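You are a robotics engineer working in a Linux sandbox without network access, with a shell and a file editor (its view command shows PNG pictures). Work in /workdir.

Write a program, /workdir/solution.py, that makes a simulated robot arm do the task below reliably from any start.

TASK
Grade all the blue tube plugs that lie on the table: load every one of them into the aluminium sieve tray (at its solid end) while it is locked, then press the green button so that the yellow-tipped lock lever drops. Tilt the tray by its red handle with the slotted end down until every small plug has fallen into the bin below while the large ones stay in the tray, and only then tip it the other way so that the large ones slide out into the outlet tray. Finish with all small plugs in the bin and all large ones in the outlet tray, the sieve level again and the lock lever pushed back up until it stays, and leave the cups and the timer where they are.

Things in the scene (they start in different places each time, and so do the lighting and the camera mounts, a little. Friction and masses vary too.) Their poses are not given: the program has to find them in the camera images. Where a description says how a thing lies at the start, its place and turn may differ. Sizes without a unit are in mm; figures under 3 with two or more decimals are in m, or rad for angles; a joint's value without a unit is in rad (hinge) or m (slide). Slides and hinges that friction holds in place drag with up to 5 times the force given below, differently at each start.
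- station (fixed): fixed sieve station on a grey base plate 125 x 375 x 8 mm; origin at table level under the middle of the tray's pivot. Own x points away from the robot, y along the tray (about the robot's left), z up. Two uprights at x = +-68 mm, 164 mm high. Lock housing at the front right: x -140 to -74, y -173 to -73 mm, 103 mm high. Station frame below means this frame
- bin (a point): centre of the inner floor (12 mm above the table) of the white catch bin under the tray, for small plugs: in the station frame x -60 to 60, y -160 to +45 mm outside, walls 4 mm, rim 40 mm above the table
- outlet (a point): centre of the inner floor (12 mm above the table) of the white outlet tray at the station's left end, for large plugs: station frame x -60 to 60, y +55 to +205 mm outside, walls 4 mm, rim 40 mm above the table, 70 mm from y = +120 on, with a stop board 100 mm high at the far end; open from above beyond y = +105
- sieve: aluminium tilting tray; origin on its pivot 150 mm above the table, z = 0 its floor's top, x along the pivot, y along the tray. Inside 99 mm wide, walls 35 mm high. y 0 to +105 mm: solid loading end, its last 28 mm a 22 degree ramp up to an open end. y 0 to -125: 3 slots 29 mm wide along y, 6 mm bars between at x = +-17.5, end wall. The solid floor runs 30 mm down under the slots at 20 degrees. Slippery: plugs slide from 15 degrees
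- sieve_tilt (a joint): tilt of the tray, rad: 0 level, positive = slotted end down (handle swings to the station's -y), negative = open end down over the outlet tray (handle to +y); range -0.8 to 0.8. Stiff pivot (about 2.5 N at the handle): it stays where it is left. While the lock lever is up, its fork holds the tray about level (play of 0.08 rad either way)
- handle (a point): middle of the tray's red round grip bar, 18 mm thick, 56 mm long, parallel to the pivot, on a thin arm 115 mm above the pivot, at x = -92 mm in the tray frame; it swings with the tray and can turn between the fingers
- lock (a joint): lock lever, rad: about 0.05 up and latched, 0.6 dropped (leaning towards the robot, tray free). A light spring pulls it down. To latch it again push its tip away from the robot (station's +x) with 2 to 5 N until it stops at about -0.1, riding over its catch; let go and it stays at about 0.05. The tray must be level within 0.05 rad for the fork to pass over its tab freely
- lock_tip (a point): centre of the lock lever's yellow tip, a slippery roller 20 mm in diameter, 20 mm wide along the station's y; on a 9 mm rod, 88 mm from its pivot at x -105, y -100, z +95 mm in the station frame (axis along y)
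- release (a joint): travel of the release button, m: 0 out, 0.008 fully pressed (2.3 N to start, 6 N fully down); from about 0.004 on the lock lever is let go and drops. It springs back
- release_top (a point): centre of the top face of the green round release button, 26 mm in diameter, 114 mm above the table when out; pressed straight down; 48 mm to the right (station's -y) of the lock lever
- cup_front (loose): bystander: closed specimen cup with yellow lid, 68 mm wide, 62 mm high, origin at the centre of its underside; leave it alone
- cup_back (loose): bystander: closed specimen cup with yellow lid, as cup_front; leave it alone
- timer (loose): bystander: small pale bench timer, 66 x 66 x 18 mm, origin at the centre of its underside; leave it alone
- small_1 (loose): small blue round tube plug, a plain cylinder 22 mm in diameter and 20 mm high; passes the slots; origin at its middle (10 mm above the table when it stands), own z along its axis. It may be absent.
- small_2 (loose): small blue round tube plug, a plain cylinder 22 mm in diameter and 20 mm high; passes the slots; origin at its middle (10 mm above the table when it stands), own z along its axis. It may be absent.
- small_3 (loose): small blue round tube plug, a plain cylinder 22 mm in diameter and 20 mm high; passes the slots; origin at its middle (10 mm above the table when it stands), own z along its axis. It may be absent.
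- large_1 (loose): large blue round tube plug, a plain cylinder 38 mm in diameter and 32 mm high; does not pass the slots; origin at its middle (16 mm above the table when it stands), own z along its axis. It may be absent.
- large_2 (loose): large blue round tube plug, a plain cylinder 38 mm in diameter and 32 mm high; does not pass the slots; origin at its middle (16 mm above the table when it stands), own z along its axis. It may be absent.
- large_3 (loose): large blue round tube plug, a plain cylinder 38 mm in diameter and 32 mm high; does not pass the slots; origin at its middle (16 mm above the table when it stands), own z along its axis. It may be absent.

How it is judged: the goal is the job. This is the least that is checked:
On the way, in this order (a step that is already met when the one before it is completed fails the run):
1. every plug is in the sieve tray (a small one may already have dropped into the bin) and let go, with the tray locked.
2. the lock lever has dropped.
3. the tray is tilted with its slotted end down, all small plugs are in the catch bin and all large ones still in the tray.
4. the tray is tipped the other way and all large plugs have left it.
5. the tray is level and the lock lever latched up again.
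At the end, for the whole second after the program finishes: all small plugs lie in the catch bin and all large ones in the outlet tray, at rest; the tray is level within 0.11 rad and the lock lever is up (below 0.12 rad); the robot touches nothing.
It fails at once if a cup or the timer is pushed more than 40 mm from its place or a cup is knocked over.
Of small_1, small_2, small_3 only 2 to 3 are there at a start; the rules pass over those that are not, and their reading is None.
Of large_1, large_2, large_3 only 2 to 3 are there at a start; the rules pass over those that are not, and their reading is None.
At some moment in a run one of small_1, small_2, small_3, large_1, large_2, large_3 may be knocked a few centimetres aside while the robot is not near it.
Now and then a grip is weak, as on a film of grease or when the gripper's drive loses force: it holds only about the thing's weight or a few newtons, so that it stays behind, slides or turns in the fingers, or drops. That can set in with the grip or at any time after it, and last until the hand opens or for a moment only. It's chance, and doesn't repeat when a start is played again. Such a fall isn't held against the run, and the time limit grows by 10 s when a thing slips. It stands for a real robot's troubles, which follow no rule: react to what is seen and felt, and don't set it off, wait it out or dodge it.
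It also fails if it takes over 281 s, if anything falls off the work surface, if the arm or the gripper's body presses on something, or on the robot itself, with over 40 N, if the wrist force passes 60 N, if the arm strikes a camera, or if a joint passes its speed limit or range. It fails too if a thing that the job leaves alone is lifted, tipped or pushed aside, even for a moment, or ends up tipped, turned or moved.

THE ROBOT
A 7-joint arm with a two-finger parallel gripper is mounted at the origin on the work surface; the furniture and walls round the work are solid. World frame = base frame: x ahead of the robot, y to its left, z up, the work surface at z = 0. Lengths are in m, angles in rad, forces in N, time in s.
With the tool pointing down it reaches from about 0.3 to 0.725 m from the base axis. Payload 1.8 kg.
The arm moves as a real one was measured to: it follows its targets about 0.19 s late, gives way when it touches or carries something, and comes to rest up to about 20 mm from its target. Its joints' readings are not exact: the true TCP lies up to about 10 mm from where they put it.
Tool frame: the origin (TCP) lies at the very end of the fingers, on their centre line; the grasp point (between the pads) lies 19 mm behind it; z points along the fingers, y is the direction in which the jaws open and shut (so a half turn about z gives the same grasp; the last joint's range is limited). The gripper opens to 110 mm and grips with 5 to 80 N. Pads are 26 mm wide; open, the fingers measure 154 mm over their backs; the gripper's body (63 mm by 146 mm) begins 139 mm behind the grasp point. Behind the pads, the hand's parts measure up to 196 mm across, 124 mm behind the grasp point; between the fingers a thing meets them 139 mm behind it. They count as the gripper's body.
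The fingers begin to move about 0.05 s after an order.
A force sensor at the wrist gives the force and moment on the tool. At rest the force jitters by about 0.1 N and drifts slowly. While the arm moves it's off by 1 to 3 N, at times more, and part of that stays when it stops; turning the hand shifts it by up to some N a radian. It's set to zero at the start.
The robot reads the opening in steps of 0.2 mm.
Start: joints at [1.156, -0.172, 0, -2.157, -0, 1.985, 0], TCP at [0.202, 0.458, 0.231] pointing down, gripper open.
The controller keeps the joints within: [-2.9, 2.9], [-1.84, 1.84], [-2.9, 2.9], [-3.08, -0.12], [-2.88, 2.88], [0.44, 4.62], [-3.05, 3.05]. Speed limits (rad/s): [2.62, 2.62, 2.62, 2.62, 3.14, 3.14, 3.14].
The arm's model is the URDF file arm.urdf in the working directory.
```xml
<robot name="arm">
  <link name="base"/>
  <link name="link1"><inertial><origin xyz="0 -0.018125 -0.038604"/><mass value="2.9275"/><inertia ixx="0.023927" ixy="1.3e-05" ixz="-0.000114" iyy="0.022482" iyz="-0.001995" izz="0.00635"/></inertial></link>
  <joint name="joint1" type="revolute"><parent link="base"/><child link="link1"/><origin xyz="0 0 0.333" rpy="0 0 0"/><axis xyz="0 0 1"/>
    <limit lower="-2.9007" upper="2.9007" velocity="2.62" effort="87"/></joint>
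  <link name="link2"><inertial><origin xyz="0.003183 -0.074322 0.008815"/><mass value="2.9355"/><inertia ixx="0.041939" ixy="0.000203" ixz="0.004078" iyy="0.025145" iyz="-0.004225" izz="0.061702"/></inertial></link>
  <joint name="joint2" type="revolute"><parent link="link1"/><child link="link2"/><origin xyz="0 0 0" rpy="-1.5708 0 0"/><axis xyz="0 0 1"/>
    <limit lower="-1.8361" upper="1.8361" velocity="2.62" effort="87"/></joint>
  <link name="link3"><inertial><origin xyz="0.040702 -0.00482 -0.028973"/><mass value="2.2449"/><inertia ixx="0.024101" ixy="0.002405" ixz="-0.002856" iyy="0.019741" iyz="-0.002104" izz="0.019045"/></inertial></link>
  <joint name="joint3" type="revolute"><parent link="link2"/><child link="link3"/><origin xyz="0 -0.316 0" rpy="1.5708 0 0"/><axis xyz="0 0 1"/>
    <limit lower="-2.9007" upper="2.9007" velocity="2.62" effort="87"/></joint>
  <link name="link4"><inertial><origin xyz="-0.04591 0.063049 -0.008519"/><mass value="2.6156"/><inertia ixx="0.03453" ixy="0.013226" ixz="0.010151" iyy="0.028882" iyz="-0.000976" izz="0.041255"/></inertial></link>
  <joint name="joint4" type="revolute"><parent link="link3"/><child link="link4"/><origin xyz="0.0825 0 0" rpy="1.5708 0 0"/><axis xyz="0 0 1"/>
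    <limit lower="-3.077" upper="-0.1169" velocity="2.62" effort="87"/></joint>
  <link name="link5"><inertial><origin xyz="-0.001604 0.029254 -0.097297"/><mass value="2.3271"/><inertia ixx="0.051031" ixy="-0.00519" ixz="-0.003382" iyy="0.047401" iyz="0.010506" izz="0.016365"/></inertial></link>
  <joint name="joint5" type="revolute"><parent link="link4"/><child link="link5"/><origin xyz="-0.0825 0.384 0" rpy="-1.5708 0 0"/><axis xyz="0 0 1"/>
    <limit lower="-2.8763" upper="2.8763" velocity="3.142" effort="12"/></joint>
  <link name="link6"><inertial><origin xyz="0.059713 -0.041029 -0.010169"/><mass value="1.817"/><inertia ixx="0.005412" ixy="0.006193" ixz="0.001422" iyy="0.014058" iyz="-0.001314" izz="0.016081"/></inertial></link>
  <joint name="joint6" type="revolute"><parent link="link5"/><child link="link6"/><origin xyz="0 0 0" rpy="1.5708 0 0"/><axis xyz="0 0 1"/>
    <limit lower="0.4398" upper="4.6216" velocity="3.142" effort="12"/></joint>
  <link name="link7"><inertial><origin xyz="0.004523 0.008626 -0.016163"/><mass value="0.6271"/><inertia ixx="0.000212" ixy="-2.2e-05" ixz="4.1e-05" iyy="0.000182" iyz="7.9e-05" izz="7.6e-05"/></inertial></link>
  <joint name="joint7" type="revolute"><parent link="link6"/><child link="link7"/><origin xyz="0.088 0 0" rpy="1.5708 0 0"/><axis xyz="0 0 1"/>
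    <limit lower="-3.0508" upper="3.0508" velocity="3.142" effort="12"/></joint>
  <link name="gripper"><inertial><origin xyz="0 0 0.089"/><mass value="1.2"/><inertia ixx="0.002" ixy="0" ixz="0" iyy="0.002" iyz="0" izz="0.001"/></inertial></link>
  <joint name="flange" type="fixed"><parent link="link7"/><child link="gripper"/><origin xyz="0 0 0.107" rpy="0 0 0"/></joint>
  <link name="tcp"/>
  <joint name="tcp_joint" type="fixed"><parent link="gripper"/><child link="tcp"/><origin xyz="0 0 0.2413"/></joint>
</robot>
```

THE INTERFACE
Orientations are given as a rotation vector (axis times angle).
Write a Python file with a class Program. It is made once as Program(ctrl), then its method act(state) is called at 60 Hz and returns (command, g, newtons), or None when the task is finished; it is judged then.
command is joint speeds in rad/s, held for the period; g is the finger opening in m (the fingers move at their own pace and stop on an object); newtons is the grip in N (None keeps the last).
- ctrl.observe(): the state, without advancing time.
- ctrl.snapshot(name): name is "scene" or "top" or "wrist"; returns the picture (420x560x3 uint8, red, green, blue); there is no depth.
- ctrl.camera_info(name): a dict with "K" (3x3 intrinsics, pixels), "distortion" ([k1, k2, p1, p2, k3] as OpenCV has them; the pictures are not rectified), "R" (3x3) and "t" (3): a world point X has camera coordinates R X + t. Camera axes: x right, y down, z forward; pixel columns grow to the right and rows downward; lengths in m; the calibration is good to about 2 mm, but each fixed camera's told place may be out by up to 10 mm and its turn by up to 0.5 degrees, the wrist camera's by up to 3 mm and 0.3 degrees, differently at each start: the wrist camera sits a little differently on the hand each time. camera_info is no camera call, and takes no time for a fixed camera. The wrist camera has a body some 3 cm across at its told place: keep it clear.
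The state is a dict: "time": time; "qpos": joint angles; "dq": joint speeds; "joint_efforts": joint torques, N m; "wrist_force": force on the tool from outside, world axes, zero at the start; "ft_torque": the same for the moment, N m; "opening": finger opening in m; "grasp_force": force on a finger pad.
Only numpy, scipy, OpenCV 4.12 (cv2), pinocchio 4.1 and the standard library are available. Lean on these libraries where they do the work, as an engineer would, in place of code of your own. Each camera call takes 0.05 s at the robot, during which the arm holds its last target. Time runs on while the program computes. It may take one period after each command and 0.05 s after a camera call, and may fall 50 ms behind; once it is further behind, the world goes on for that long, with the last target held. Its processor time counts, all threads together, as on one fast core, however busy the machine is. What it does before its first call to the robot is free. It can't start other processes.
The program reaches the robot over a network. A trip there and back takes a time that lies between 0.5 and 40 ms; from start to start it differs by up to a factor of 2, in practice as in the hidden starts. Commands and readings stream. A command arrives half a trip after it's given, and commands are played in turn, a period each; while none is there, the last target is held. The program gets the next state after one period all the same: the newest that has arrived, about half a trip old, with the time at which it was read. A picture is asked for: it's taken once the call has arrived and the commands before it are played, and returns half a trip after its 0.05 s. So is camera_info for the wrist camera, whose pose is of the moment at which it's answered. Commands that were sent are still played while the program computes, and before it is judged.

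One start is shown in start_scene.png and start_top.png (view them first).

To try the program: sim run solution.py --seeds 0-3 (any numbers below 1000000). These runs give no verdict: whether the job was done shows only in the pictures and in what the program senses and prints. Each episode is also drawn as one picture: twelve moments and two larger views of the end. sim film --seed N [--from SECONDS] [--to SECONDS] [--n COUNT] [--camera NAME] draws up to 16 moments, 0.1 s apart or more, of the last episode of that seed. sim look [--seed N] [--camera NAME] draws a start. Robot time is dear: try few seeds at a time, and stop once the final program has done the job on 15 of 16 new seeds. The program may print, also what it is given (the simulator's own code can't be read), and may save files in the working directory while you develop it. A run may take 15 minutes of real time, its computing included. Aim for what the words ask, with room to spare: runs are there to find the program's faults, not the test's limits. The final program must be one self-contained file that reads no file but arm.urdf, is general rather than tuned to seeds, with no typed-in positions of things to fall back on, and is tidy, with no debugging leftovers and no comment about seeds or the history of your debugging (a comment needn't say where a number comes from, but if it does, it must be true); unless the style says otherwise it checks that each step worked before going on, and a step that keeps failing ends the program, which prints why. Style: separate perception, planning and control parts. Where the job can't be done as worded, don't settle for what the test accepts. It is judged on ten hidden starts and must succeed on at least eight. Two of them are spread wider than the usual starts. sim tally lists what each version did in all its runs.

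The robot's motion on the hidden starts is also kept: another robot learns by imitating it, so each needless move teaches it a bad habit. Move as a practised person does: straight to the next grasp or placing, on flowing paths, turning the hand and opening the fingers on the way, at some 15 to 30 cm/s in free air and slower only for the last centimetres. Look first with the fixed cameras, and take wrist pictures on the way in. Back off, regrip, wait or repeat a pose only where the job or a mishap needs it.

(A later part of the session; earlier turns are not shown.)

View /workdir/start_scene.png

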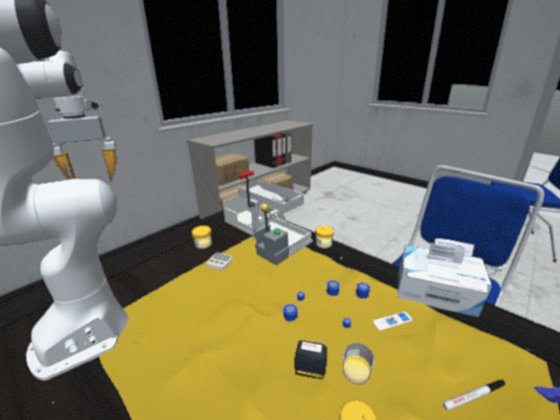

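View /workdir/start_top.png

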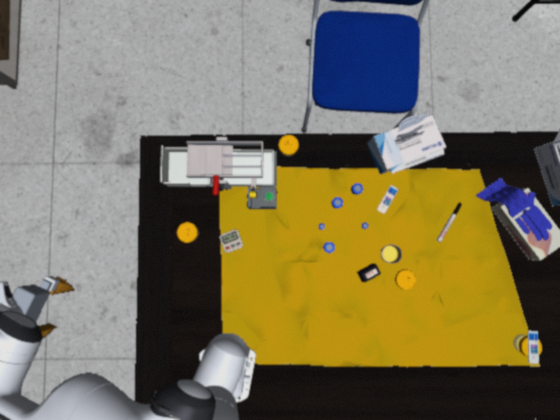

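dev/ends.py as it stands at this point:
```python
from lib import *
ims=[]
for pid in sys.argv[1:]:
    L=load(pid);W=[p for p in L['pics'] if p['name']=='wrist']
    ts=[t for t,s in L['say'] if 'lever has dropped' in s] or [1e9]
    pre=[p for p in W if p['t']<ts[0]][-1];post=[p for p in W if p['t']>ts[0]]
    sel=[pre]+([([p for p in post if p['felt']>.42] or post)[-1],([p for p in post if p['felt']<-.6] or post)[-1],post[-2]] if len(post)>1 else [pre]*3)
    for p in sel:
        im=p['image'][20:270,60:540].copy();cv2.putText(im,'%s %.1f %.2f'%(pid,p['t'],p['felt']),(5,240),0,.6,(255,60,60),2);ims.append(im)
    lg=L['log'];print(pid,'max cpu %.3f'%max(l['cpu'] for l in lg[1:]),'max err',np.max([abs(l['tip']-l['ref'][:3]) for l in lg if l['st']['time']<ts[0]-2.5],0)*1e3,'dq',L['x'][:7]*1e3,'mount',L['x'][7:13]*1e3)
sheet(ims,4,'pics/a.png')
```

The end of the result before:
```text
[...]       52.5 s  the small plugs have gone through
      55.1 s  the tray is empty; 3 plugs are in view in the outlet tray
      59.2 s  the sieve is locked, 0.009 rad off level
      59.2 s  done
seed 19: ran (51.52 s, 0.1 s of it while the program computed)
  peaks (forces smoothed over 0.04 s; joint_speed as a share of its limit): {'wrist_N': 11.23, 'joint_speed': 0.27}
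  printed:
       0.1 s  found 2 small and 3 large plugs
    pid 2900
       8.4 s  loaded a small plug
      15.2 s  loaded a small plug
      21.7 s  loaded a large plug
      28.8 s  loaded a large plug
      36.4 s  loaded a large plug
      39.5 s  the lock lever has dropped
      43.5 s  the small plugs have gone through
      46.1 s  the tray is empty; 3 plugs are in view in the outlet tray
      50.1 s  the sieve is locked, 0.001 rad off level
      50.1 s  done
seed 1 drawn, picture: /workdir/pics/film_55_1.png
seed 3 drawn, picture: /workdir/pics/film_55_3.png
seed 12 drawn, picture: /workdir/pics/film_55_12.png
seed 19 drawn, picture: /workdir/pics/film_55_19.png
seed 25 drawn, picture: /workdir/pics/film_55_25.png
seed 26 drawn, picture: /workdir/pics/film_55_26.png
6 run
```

```bash
cd /workdir && python3 dev/ends.py 2854 2856 2857 2862 2892 2900; sim tally; wc -l solution.py
```

```bash
cd /workdir && sed -n 1,520p solution.py
```

```bash
cd /workdir && sed -n 521,900p solution.py
```

```bash
cd /workdir && sed -n 901,1400p solution.py
```

```text
2854 max cpu 0.042 max err [12.7 15.6 10.3] dq [ 0.3  2.2  3.8 -4.3 11.6 -9.3 16.1] mount [ 2.5 -0.4  0.  -0.1  2.9  2.7]
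2856 max cpu 0.033 max err [ 9.8 17.4 13. ] dq [ 3.7  2.5  3.4 -6.1 11.7 -5.7 14.7] mount [ 0.8  0.2  0.9 -0.4  2.1  2.2]
2857 max cpu 0.031 max err [12.7 16.6 11.1] dq [ 3.7  2.1  4.5 -6.2 11.7 -6.7 13.5] mount [1.2 1.  1.6 0.1 1.9 2.1]
2862 max cpu 0.027 max err [10.4 15.1  8.6] dq [  4.5  -1.8   5.3 -10.1  12.5  -5.7  15.8] mount [ 2.2 -0.8  0.3  1.4  2.3  1.9]
2892 max cpu 0.047 max err [12.7 17.1 11.1] dq [ 2.2 -2.7  0.9 -9.3 14.2 -5.8 11. ] mount [ 1.8 -1.5 -0.3  3.   1.3  1.1]
2900 max cpu 0.029 max err [11.  15.1  9.5] dq [  2.4  -2.    4.8  -6.2  14.7 -11.7   7.8] mount [ 2.6 -0.5  0.1 -0.9  1.1  1. ]
version 1, dev/probe.py: 32 runs, on seeds 0-31; peak wrist force 0 N, highest fall 0 mm, largest shift of a thing to be left alone 0 mm
version 2, dev/ident.py: 1 runs, on seeds 0; peak wrist force 60 N, highest fall 0 mm, largest shift of a thing to be left alone 0 mm
version 3, dev/ident.py: 1 runs, on seeds 0; peak wrist force 2 N, highest fall 0 mm, largest shift of a thing to be left alone 0 mm
version 4, dev/d.py: 1 runs, on seeds 0; peak wrist force 29 N, highest fall 1 mm, largest shift of a thing to be left alone 0 mm
version 5, dev/d.py: 2 runs, on seeds 0,4; peak wrist force 15 N, highest fall 99 mm, largest shift of a thing to be left alone 0 mm
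version 6, dev/d.py: 4 runs, on seeds 1-4; peak wrist force 16 N, highest fall 95 mm, largest shift of a thing to be left alone 0 mm
version 7, dev/d.py: 8 runs, on seeds 3,11-12,17,19,21,25-26; peak wrist force 22 N, highest fall 101 mm, largest shift of a thing to be left alone 0 mm
version 8, dev/d.py: 6 runs, on seeds 1,3,12,19,25-26; peak wrist force 19 N, highest fall 99 mm, largest shift of a thing to be left alone 0 mm
The program as it stands hasn't run.
1565 solution.py
```

```text
"""Grade the blue tube plugs with the tilting sieve.

Parts, in order: geometry, perception (View, World), planning (plain functions),
control (Stroke, Arm) and the job itself (Job), a generator that is advanced once per period.
Lengths are in m. A hand pose is (x, y, z, yaw) with the fingers pointing down.
"""
from collections import Counter, deque
from dataclasses import dataclass
from itertools import product

import cv2
import numpy as np
import pinocchio as pin
from scipy.spatial import cKDTree

cv2.setNumThreads(1)

# ======================================================================================
# Geometry
# ======================================================================================

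X, Y, Z = np.eye(3)


@dataclass(frozen=True)
class Size:
    name: str
    radius: float
    height: float
    tip_height: float  # of the fingertips above the plug's underside when it is gripped


SMALL = Size("small", 0.011, 0.020, 0.006)
LARGE = Size("large", 0.019, 0.032, 0.016)
SIZES = (SMALL, LARGE)
CORE_SHARE = 0.58  # radius of the grey disc on a plug's top, as a share of the plug's

# Station frame.
PIVOT = np.array([0.0, 0.0, 0.150])
HANDLE = np.array([-0.092, 0.0, 0.115])  # from the pivot
BUTTON_TOP = np.array([-0.105, -0.148, 0.114])
BUTTON_TRAVEL = 0.008
LEVER_PIVOT = np.array([-0.105, -0.100, 0.095])
LEVER_LENGTH, ROLLER_RADIUS = 0.088, 0.010
LEVER_STOP, LEVER_UP, LEVER_DOWN = -0.1, 0.05, 0.6
TRAY_HALF_WIDTH, RAMP_START, RAMP_SLOPE = 0.0495, 0.077, np.tan(np.radians(22))
SLOT_CENTRES = (0.0, 0.034, -0.034)
TRAY_PLAN = (0.056, -0.131, 0.105, 0.014)  # half width, ends and height of the plane of the plugs
TRAY_BOX = [[-0.054, -0.129, 0.138], [0.054, 0.105, 0.185]]  # lower and upper corners
STATION_BOXES = np.array([
    TRAY_BOX,
    [[-0.063, -0.165, 0.000], [0.063, 0.210, 0.008]],    # base plate
    [[-0.060, -0.160, 0.000], [0.060, 0.205, 0.040]],    # bin and outlet tray
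    [[-0.060, 0.120, 0.000], [0.060, 0.205, 0.100]],     # high end of the outlet tray
    [[-0.073, -0.015, 0.000], [0.073, 0.015, 0.164]],    # uprights
    [[-0.140, -0.173, 0.000], [-0.074, -0.073, 0.114]],  # lock housing and button
    [[-0.120, -0.110, 0.095], [-0.050, -0.090, 0.193]],  # raised lever and fork
    [[-0.120, -0.009, 0.150], [-0.064, 0.009, 0.274]],   # handle
])

# Hand: distance behind the fingertips, thickness of a finger there, half its width.
FINGER_PROFILE = np.array([[0.000, 0.003, 0.013], [0.015, 0.009, 0.013], [0.030, 0.014, 0.013],
                           [0.055, 0.024, 0.013], [0.085, 0.038, 0.013], [0.120, 0.039, 0.013],
                           [0.142, 0.044, 0.020]])
HAND_BODY = np.array([0.032, 0.098, 0.143])  # half width, half span, distance behind the tips
PAD_HALF_WIDTH = 0.013
TIP_CORNER = np.array([0.0114, 0.0014])  # visible corner of a tip: tool x, and y beyond the pad


def turn_about(axis, angle):
    return pin.exp3(axis * angle)


def handle_point(tilt):
    return PIVOT + turn_about(X, tilt) @ HANDLE


def roller_point(angle):
    return LEVER_PIVOT + LEVER_LENGTH * np.array([-np.sin(angle), 0.0, np.cos(angle)])


def cylinder(centre, axis, radius, length):
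    """Points on the two rims of a cylinder; its axis is upright or level."""
    u = X if abs(axis[2]) > 0.5 else Z
    angles = np.linspace(0, 2 * np.pi, 20, endpoint=False)[:, None]
    rim = centre + radius * (np.cos(angles) * u + np.sin(angles) * (pin.skew(axis) @ u))
    return np.vstack([rim - axis * length / 2, rim + axis * length / 2])


def box_corners(box):
    return np.array(list(product(*np.transpose(box))))


def rectangle(half_width, y0, y1, z):
    return np.array([[-half_width, y0, z], [half_width, y0, z], [half_width, y1, z], [-half_width, y1, z]])


def finger_points(opening, side):
    """Points on one finger in the tool frame."""
    return np.array([[across * half, side * (opening / 2 + out * thick), -back]
                     for back, thick, half in FINGER_PROFILE
                     for across in (-1, 0, 1) for out in (0, 1)])


class Kinematics:
    def __init__(self):
        self.model = pin.buildModelFromUrdf("arm.urdf")
        self.data = self.model.createData()
        self.tcp = self.model.getFrameId("tcp")
        self.flange = self.model.getFrameId("gripper")

    def pose(self, q):
        pin.framesForwardKinematics(self.model, self.data, q)
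        return self.data.oMf[self.tcp].copy()

    def jacobian(self, q, frame=None):
        return pin.computeFrameJacobian(self.model, self.data, q, frame or self.tcp,
                                        pin.LOCAL_WORLD_ALIGNED).copy()

    def gravity(self, q):
        return pin.computeGeneralizedGravity(self.model, self.data, q).copy()

    def inertial_torque(self, q, speed, acceleration):
        return pin.rnea(self.model, self.data, q, speed, acceleration).copy() - self.gravity(q)


# ======================================================================================
# Perception
# ======================================================================================

def hull(pixels):
    return cv2.convexHull(np.asarray(pixels, np.float32).reshape(-1, 2)).reshape(-1, 2)


def centroid(outline):
    m = cv2.moments(outline)
    return np.array([m["m10"], m["m01"]]) / m["m00"]


def pixel_hull(contour):
    """Convex outline round the outer edges of a contour's pixels."""
    return hull(contour.reshape(-1, 1, 2) + 0.5 * np.array([[1, 0], [-1, 0], [0, 1], [0, -1]]))


def likeness(a, b):
    """Intersection over union of two convex outlines laid on the same centre."""
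    both, _ = cv2.intersectConvexConvex(hull(a - centroid(a)), hull(b - centroid(b)))
    return both / (cv2.contourArea(a) + cv2.contourArea(b) - both)


def paint(shape, outlines, margin=0):
    mask = np.zeros(shape[:2], np.uint8)
    for outline in outlines:
        corners = np.round(np.clip(outline, -4000, 4000)).astype(np.int32)
        cv2.fillConvexPoly(mask, corners, 1)
        if margin:
            cv2.polylines(mask, [corners], True, 1, 2 * margin + 1)
    return mask


class View:
    """One picture, and the pose of its camera as the world model has it now."""

    HSV_RANGES = {"blue": [((100, 60, 95), (124, 255, 255)), ((100, 150, 45), (124, 255, 255))],
                  "blurred blue": [((100, 38, 90), (128, 255, 255)), ((100, 150, 45), (128, 255, 255))],
                  "deep blue": [((105, 135, 45), (120, 255, 255))],
                  "green": [((50, 90, 45), (85, 255, 255))],
                  "red": [((0, 130, 35), (7, 255, 255)), ((170, 130, 35), (180, 255, 255))],
                  "yellow": [((18, 110, 60), (36, 255, 255))],
                  "pale": [((0, 0, 130), (180, 70, 255))]}

    def __init__(self, name, image, info, q=None, speed=None, opening=None):
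        self.name, self.image = name, image
        self.K, self.distortion = info["K"], info["distortion"]
        self.q, self.speed, self.opening = q, speed, opening
        self.hsv = cv2.cvtColor(image, cv2.COLOR_RGB2HSV)
        self.pose = self.hand = self.hand_jacobian = None
        self.masks = {}

    def mask(self, colour):
        if colour not in self.masks:
            parts = [cv2.inRange(self.hsv, *limits) for limits in self.HSV_RANGES[colour]]
            self.masks[colour] = np.max(parts, axis=0) // 255
        return self.masks[colour]

    def blobs(self, colour):
        contours, _ = cv2.findContours(self.mask(colour), cv2.RETR_EXTERNAL, cv2.CHAIN_APPROX_NONE)
        return [pixel_hull(c) for c in contours if len(c) >= 8]

    def project(self, points):
        local = (np.atleast_2d(points) - self.pose.translation) @ self.pose.rotation
        local[:, 2] = np.maximum(local[:, 2], 0.01)
        local[:, :2] = np.clip(local[:, :2], -2 * local[:, 2:], 2 * local[:, 2:])
        pixels, _ = cv2.projectPoints(local, np.zeros(3), np.zeros(3), self.K, self.distortion)
        return pixels.reshape(-1, 2)

    def outline(self, points):
        return hull(self.project(points))

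    def at_height(self, pixels, z):
        """World points at height z that are seen at these pixels."""
        flat = cv2.undistortPoints(np.asarray(pixels, float).reshape(-1, 1, 2), self.K,
                                   self.distortion).reshape(-1, 2)
        rays = np.c_[flat, np.ones(len(flat))] @ self.pose.rotation.T
        return self.pose.translation + rays * ((z - self.pose.translation[2]) / rays[:, 2:])

    def cover(self, solids):
        """Mask of the convex solids, each given by points."""
        return paint(self.image.shape, map(self.outline, solids))

    def blind(self, holding=False):
        """Mask of the picture's border and, for the wrist camera, the fingers and what they hold."""
        fingers = []
        if self.name == "wrist":
            fingers = [finger_points(self.opening, side) @ self.hand.rotation.T
                       + self.hand.translation for side in (-1, 1)]
            if holding:
                fingers = [np.vstack(fingers + [cylinder(self.hand.translation, Z, 0.028, 0.070)])]
        mask = paint(self.image.shape, map(self.outline, fingers), margin=1)
        mask[:2] = mask[-12:] = mask[:, :2] = mask[:, -2:] = 1
        return mask

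    def plan_of_plugs(self, corners):
        """Where plugs are seen on a rectangle given by its four corners in turn, at 1 mm a cell."""
        plugs = self.mask("blue").copy()
        contours, _ = cv2.findContours(plugs, cv2.RETR_CCOMP, cv2.CHAIN_APPROX_NONE)
        for contour in contours:  # fill in the grey discs, but not the gaps between plugs
            if cv2.contourArea(contour) > 0.8 * cv2.contourArea(hull(contour)):
                cv2.fillPoly(plugs, [contour], 1)
        width, height = (round(1000 * np.linalg.norm(corners[i] - corners[0])) for i in (1, 3))
        cells = np.float32([[0, 0], [width, 0], [width, height], [0, height]])
        warp = cv2.getPerspectiveTransform(np.float32(self.project(corners)), cells)
        return cv2.warpPerspective(plugs, warp, (width, height), flags=cv2.INTER_NEAREST)

    def share(self, mask, outline):
        """Share of the pixels inside an outline that are set in the mask; 1 if out of view."""
        inside = paint(mask.shape, [outline])
        count = cv2.countNonZero(inside)
        return cv2.countNonZero(inside & mask) / count if count else 1.0


@dataclass
class Sighting:
    """A plug in a picture: the pixel of a point on its centre line and that point's height."""
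    size: Size
    axis: np.ndarray
    pixel: np.ndarray
    height: float
    noise: float


def resting_height(size, axis):
    return size.height / 2 if axis[2] else size.radius


def sight_core(view, hole, floor):
    """A standing plug, told by the grey disc on its top."""
    pixel = centroid(hole)
    for size in SIZES:
        top = floor + size.height
        radii = np.linalg.norm(view.at_height(hole, top) - view.at_height(pixel, top), axis=1)
        if 0.8 < radii.mean() / (CORE_SHARE * size.radius) < 1.28 and radii.std() < 0.1 * radii.mean():
            return Sighting(size, Z, pixel, top, 0.35)
    return None


def sight_outline(view, outline, floor):
    """A plug told by its outline. Only the wrist camera is sharp enough to tell how it lies."""
    pixel = centroid(outline)
    close = view.name == "wrist"

    def fit(size, axis):
        centre = view.at_height(pixel, floor + resting_height(size, axis))[0]
        return likeness(outline, view.outline(cylinder(centre, axis, size.radius, size.height)))

    score, size, axis = max(((fit(s, Z), s, Z) for s in SIZES), key=lambda f: f[0])
    if close and 0.55 < score < 0.92:
        axes = [Z] + [turn_about(Z, a) @ X for a in np.arange(0, np.pi, np.pi / 12)]
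        score, axis = max(((fit(size, a), a) for a in axes), key=lambda f: f[0])
    if score < (0.8 if close else 0.42):
        return None
    return Sighting(size, axis, pixel, floor + resting_height(size, axis), 1.2 if close else 0.7)


def sight_plugs(view, blind, excluded, floor=0.0):
    """Plugs within reach at height `floor`, clear of the `blind` mask and mostly of `excluded`.

    Blue print on packets is greener than a plug and has white round it.
    """
    close = view.name == "wrist"
    blue = view.mask("blue" if close else "blurred blue")
    contours, tree = cv2.findContours(blue, cv2.RETR_CCOMP, cv2.CHAIN_APPROX_NONE)
    sightings = []
    for index, contour in enumerate(contours):
        if tree[0, index, 3] >= 0 or len(contour) < (20 if close else 8):
            continue
        outline = pixel_hull(contour)
        x, y, _ = view.at_height(centroid(outline), floor + SMALL.height)[0]
        if not (x > 0.1 and 0.22 < np.hypot(x, y) < 0.80):
            continue
        body = paint(blue.shape, [outline])
        hue, saturation, brightness, _ = cv2.mean(view.hsv, body & blue)
        if hue < 104 or brightness < 70:
            continue
        holes = [hull(c) for c, link in zip(contours, tree[0]) if link[3] == index and len(c) >= 14]
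        found = [sight_core(view, hole, floor) for hole in holes
                 if close and view.share(blind, hole) == 0 and view.share(excluded, hole) < 0.5]
        if (not any(found) and hue > (105.5 if close else 109)
                and not cv2.countNonZero(body & blind) and view.share(excluded, outline) < 0.5):
            surround = paint(blue.shape, [outline], margin=3) - paint(blue.shape, [outline], margin=1)
            white = cv2.mean(view.mask("pale") & ~excluded, surround)[0]
            if floor or white < (0.3 if close and saturation > 125 else 0.1):
                found = [sight_outline(view, outline, floor)]
        sightings += filter(None, found)
    return sightings


def room(plan):
    """Radius in mm of the largest disc round each cell of a plan that lies wholly on plugs."""
    return cv2.distanceTransform(np.pad(plan, 1), cv2.DIST_L2, 5)[1:-1, 1:-1]


def count_large(plan):
    """Number of large plugs in a plan; those that touch are counted off from the outside in."""
    centres, count = np.argwhere(room(plan) >= 14.5), 0
    while len(centres):
        outermost = centres[np.argmax(np.linalg.norm(centres - centres.mean(axis=0), axis=1))]
        centres, count = centres[np.linalg.norm(centres - outermost, axis=1) > 32], count + 1
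    return count


def find_small(plan):
    """Tray x, y of anything as wide as a small plug that is left when the large ones are taken out."""
    beside_large = cv2.distanceTransform(np.uint8(room(plan) < 15.5), cv2.DIST_L2, 5) > 18
    _, radius, _, (column, row) = cv2.minMaxLoc(room(plan & beside_large))
    return (column / 1000 - TRAY_PLAN[0], row / 1000 + TRAY_PLAN[1]) if radius > 6.0 else None


@dataclass(eq=False)
class Plug:
    size: Size
    axis: np.ndarray
    slot: slice  # of its x and y in the filter's state


class World:
    """Kalman filter over the station, the plugs, the joint offsets and the camera mounts.

    Each wrist picture of things of known height also calibrates the arm, so that the hand and
    the things it must reach are known in one frame to a millimetre or two.
    """

    JOINTS, STATION, TILT, SHUTTER = slice(0, 7), slice(25, 28), 28, 29
    MOUNTS = {"wrist": slice(7, 13), "top": slice(13, 19), "scene": slice(19, 25)}
    FIRST_PLUG, PLUG_SLOTS = 30, 14
    GATE = 16.0  # squared Mahalanobis distance

    def __init__(self, kinematics, infos, q):
        self.kinematics = kinematics
        self.mounts = {name: pin.SE3(info["R"], info["t"]).inverse() for name, info in infos.items()}
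        self.mounts["wrist"] = kinematics.pose(q).actInv(self.mounts["wrist"])
        fixed_camera = [0.006] * 3 + [0.005] * 3
        sigma = np.r_[[0.008] * 7, [0.0017] * 3, [0.003] * 3, fixed_camera, fixed_camera,
                      0.05, 0.05, 0.2, 0.03, 0.0, np.zeros(2 * self.PLUG_SLOTS)]
        self.x, self.P = np.zeros(len(sigma)), np.diag(sigma ** 2)
        self.plugs = []    # on the table
        self.in_tray = []  # size and station x, y of each plug in the level tray
        self.large_in_tray, self.level_plan = 0, None
        self.clutter = None

    # ---- estimates

    @property
    def joint_offsets(self):
        return self.x[self.JOINTS]

    @property
    def yaw(self):
        return self.x[self.STATION][2]

    @property
    def tilt(self):
        return self.x[self.TILT]

    def direction(self, vector):
        return turn_about(Z, self.yaw) @ vector

    def from_station(self, points):
        return np.asarray(points) @ turn_about(Z, self.yaw).T + np.r_[self.x[self.STATION][:2], 0]

    def to_station(self, points):
        return (points - np.r_[self.x[self.STATION][:2], 0]) @ turn_about(Z, self.yaw)

    def from_tray(self, points, tilt):
        return self.from_station(PIVOT + np.asarray(points) @ turn_about(X, tilt).T)

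    def position(self, plug, z=0.0):
        return np.r_[self.x[plug.slot], z]

    def aim(self, view):
        """Give the view the camera pose that follows from the present estimates."""
        view.pose = self.mounts[view.name] * pin.exp6(self.x[self.MOUNTS[view.name]])
        if view.name == "wrist":
            q = view.q + self.joint_offsets + view.speed * self.x[self.SHUTTER]
            view.hand, view.hand_jacobian = self.kinematics.pose(q), self.kinematics.jacobian(q)
            view.pose = view.hand * view.pose
        return view

    # ---- filter

    def _reset(self, index, value, sigma):
        self.x[index] = value
        self.P[index, :] = self.P[:, index] = 0.0
        diagonal = np.atleast_1d(np.arange(len(self.x))[index])
        self.P[diagonal, diagonal] = sigma ** 2

    def _linearise(self, view, point, point_jacobian=None):
        """Pixel of a point and its derivative; without a Jacobian the point is on the hand."""
        local, to_camera = view.pose.actInv(point), view.pose.rotation.T
        D = np.zeros((3, len(self.x)))
        D[:, self.MOUNTS[view.name]] = np.c_[-np.eye(3), pin.skew(local)]
        if point_jacobian is not None:
            D += to_camera @ point_jacobian
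            if view.name == "wrist":
                J = view.hand_jacobian
                D[:, self.JOINTS] = -to_camera @ (J[:3] - pin.skew(point - view.hand.translation) @ J[3:])
                D[:, self.SHUTTER] = D[:, self.JOINTS] @ view.speed
        lens = view.K[0, 0] / local[2] * np.c_[np.eye(2), -local[:2] / local[2]]
        return view.project(point)[0], lens @ D

    def _surprise(self, prediction, pixel, noise):
        expected, H = prediction
        error = pixel - expected
        return error @ np.linalg.solve(H @ self.P @ H.T + noise ** 2 * np.eye(2), error)

    def _update(self, view, predict, pixel, noise):
        prior = self.x.copy()
        for _ in range(2):
            expected, H = predict()
            gain = self.P @ H.T @ np.linalg.inv(H @ self.P @ H.T + noise ** 2 * np.eye(2))
            self.x = prior + gain @ (pixel - expected + H @ (self.x - prior))
            self.aim(view)
        self.P -= gain @ H @ self.P
        self.P = (self.P + self.P.T) / 2

    def _begin(self, view):
        if view.name == "wrist":
            self._reset(self.SHUTTER, 0.0, 0.005)
            self.P[self.JOINTS, self.JOINTS] += 0.0002 ** 2 * np.eye(7)
        self.aim(view)

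    # ---- station

    def _landmark(self, colour):
        """Rim points of the red handle or the green button in the station frame."""
        if colour == "red":
            return cylinder(handle_point(self.tilt), X, 0.009, 0.056)
        return cylinder(BUTTON_TOP - 0.005 * Z, Z, 0.013, 0.010)

    def _predict_landmark(self, view, colour):
        points = self._landmark(colour)
        centre = points.mean(axis=0)
        J = np.zeros((3, len(self.x)))
        J[:, self.STATION] = np.c_[X, Y, pin.skew(Z) @ self.direction(centre)]
        if colour == "red":
            J[:, self.TILT] = self.direction(pin.skew(X) @ (centre - PIVOT))
        _, H = self._linearise(view, self.from_station(centre), J)
        return centroid(view.outline(self.from_station(points))), H

    def _see_landmark(self, view, colour, blind):
        close = view.name == "wrist"
        noise = 0.8 if close else 0.6
        shape = view.outline(self.from_station(self._landmark(colour)))
        if cv2.contourArea(shape) < 4:
            return False
        prediction = self._predict_landmark(view, colour)
        for blob in view.blobs(colour):
            if (self._surprise(prediction, centroid(blob), noise) < self.GATE
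                    and likeness(blob, shape) > (0.84 if close else 0.55)
                    and view.share(blind, blob) == 0):
                self._update(view, lambda: self._predict_landmark(view, colour), centroid(blob), noise)
                return True
        return False

    def find_station(self, top):
        """First guess: the red and the green blob that lie as the handle and the button do."""
        self.aim(top)
        handle = handle_point(0.0)
        span = (handle - BUTTON_TOP)[:2]
        pairs = []
        for red, green in product(top.blobs("red"), top.blobs("green")):
            button = top.at_height(centroid(green), BUTTON_TOP[2])[0]
            seen = (top.at_height(centroid(red), handle[2])[0] - button)[:2]
            yaw = np.arctan2(seen[1], seen[0]) - np.arctan2(span[1], span[0])
            self.x[self.STATION] = np.r_[(button - turn_about(Z, yaw) @ BUTTON_TOP)[:2], yaw]
            if abs(np.linalg.norm(seen) - np.linalg.norm(span)) < 0.025:
                score = min(likeness(blob, top.outline(self.from_station(self._landmark(colour))))
                            for blob, colour in ((red, "red"), (green, "green")))
                pairs.append((score, tuple(self.x[self.STATION])))
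        if not pairs:
            return False
        self.x[self.STATION] = max(pairs)[1]
        return True

    def expect_tilt(self, tilt, sigma):
        self._reset(self.TILT, tilt, sigma)

    def see_handle(self, view):
        self._begin(view)
        return self._see_landmark(view, "red", view.blind())

    def lever_is_up(self, scene):
        """The raised roller stands against the grey station in the scene camera's picture."""
        self.aim(scene)
        roller = cylinder(roller_point(LEVER_UP), Y, 0.8 * ROLLER_RADIUS, 1.6 * ROLLER_RADIUS)
        return scene.share(scene.mask("yellow"), scene.outline(self.from_station(roller))) > 0.4

    # ---- hand

    def see_fingertips(self, wrist):
```

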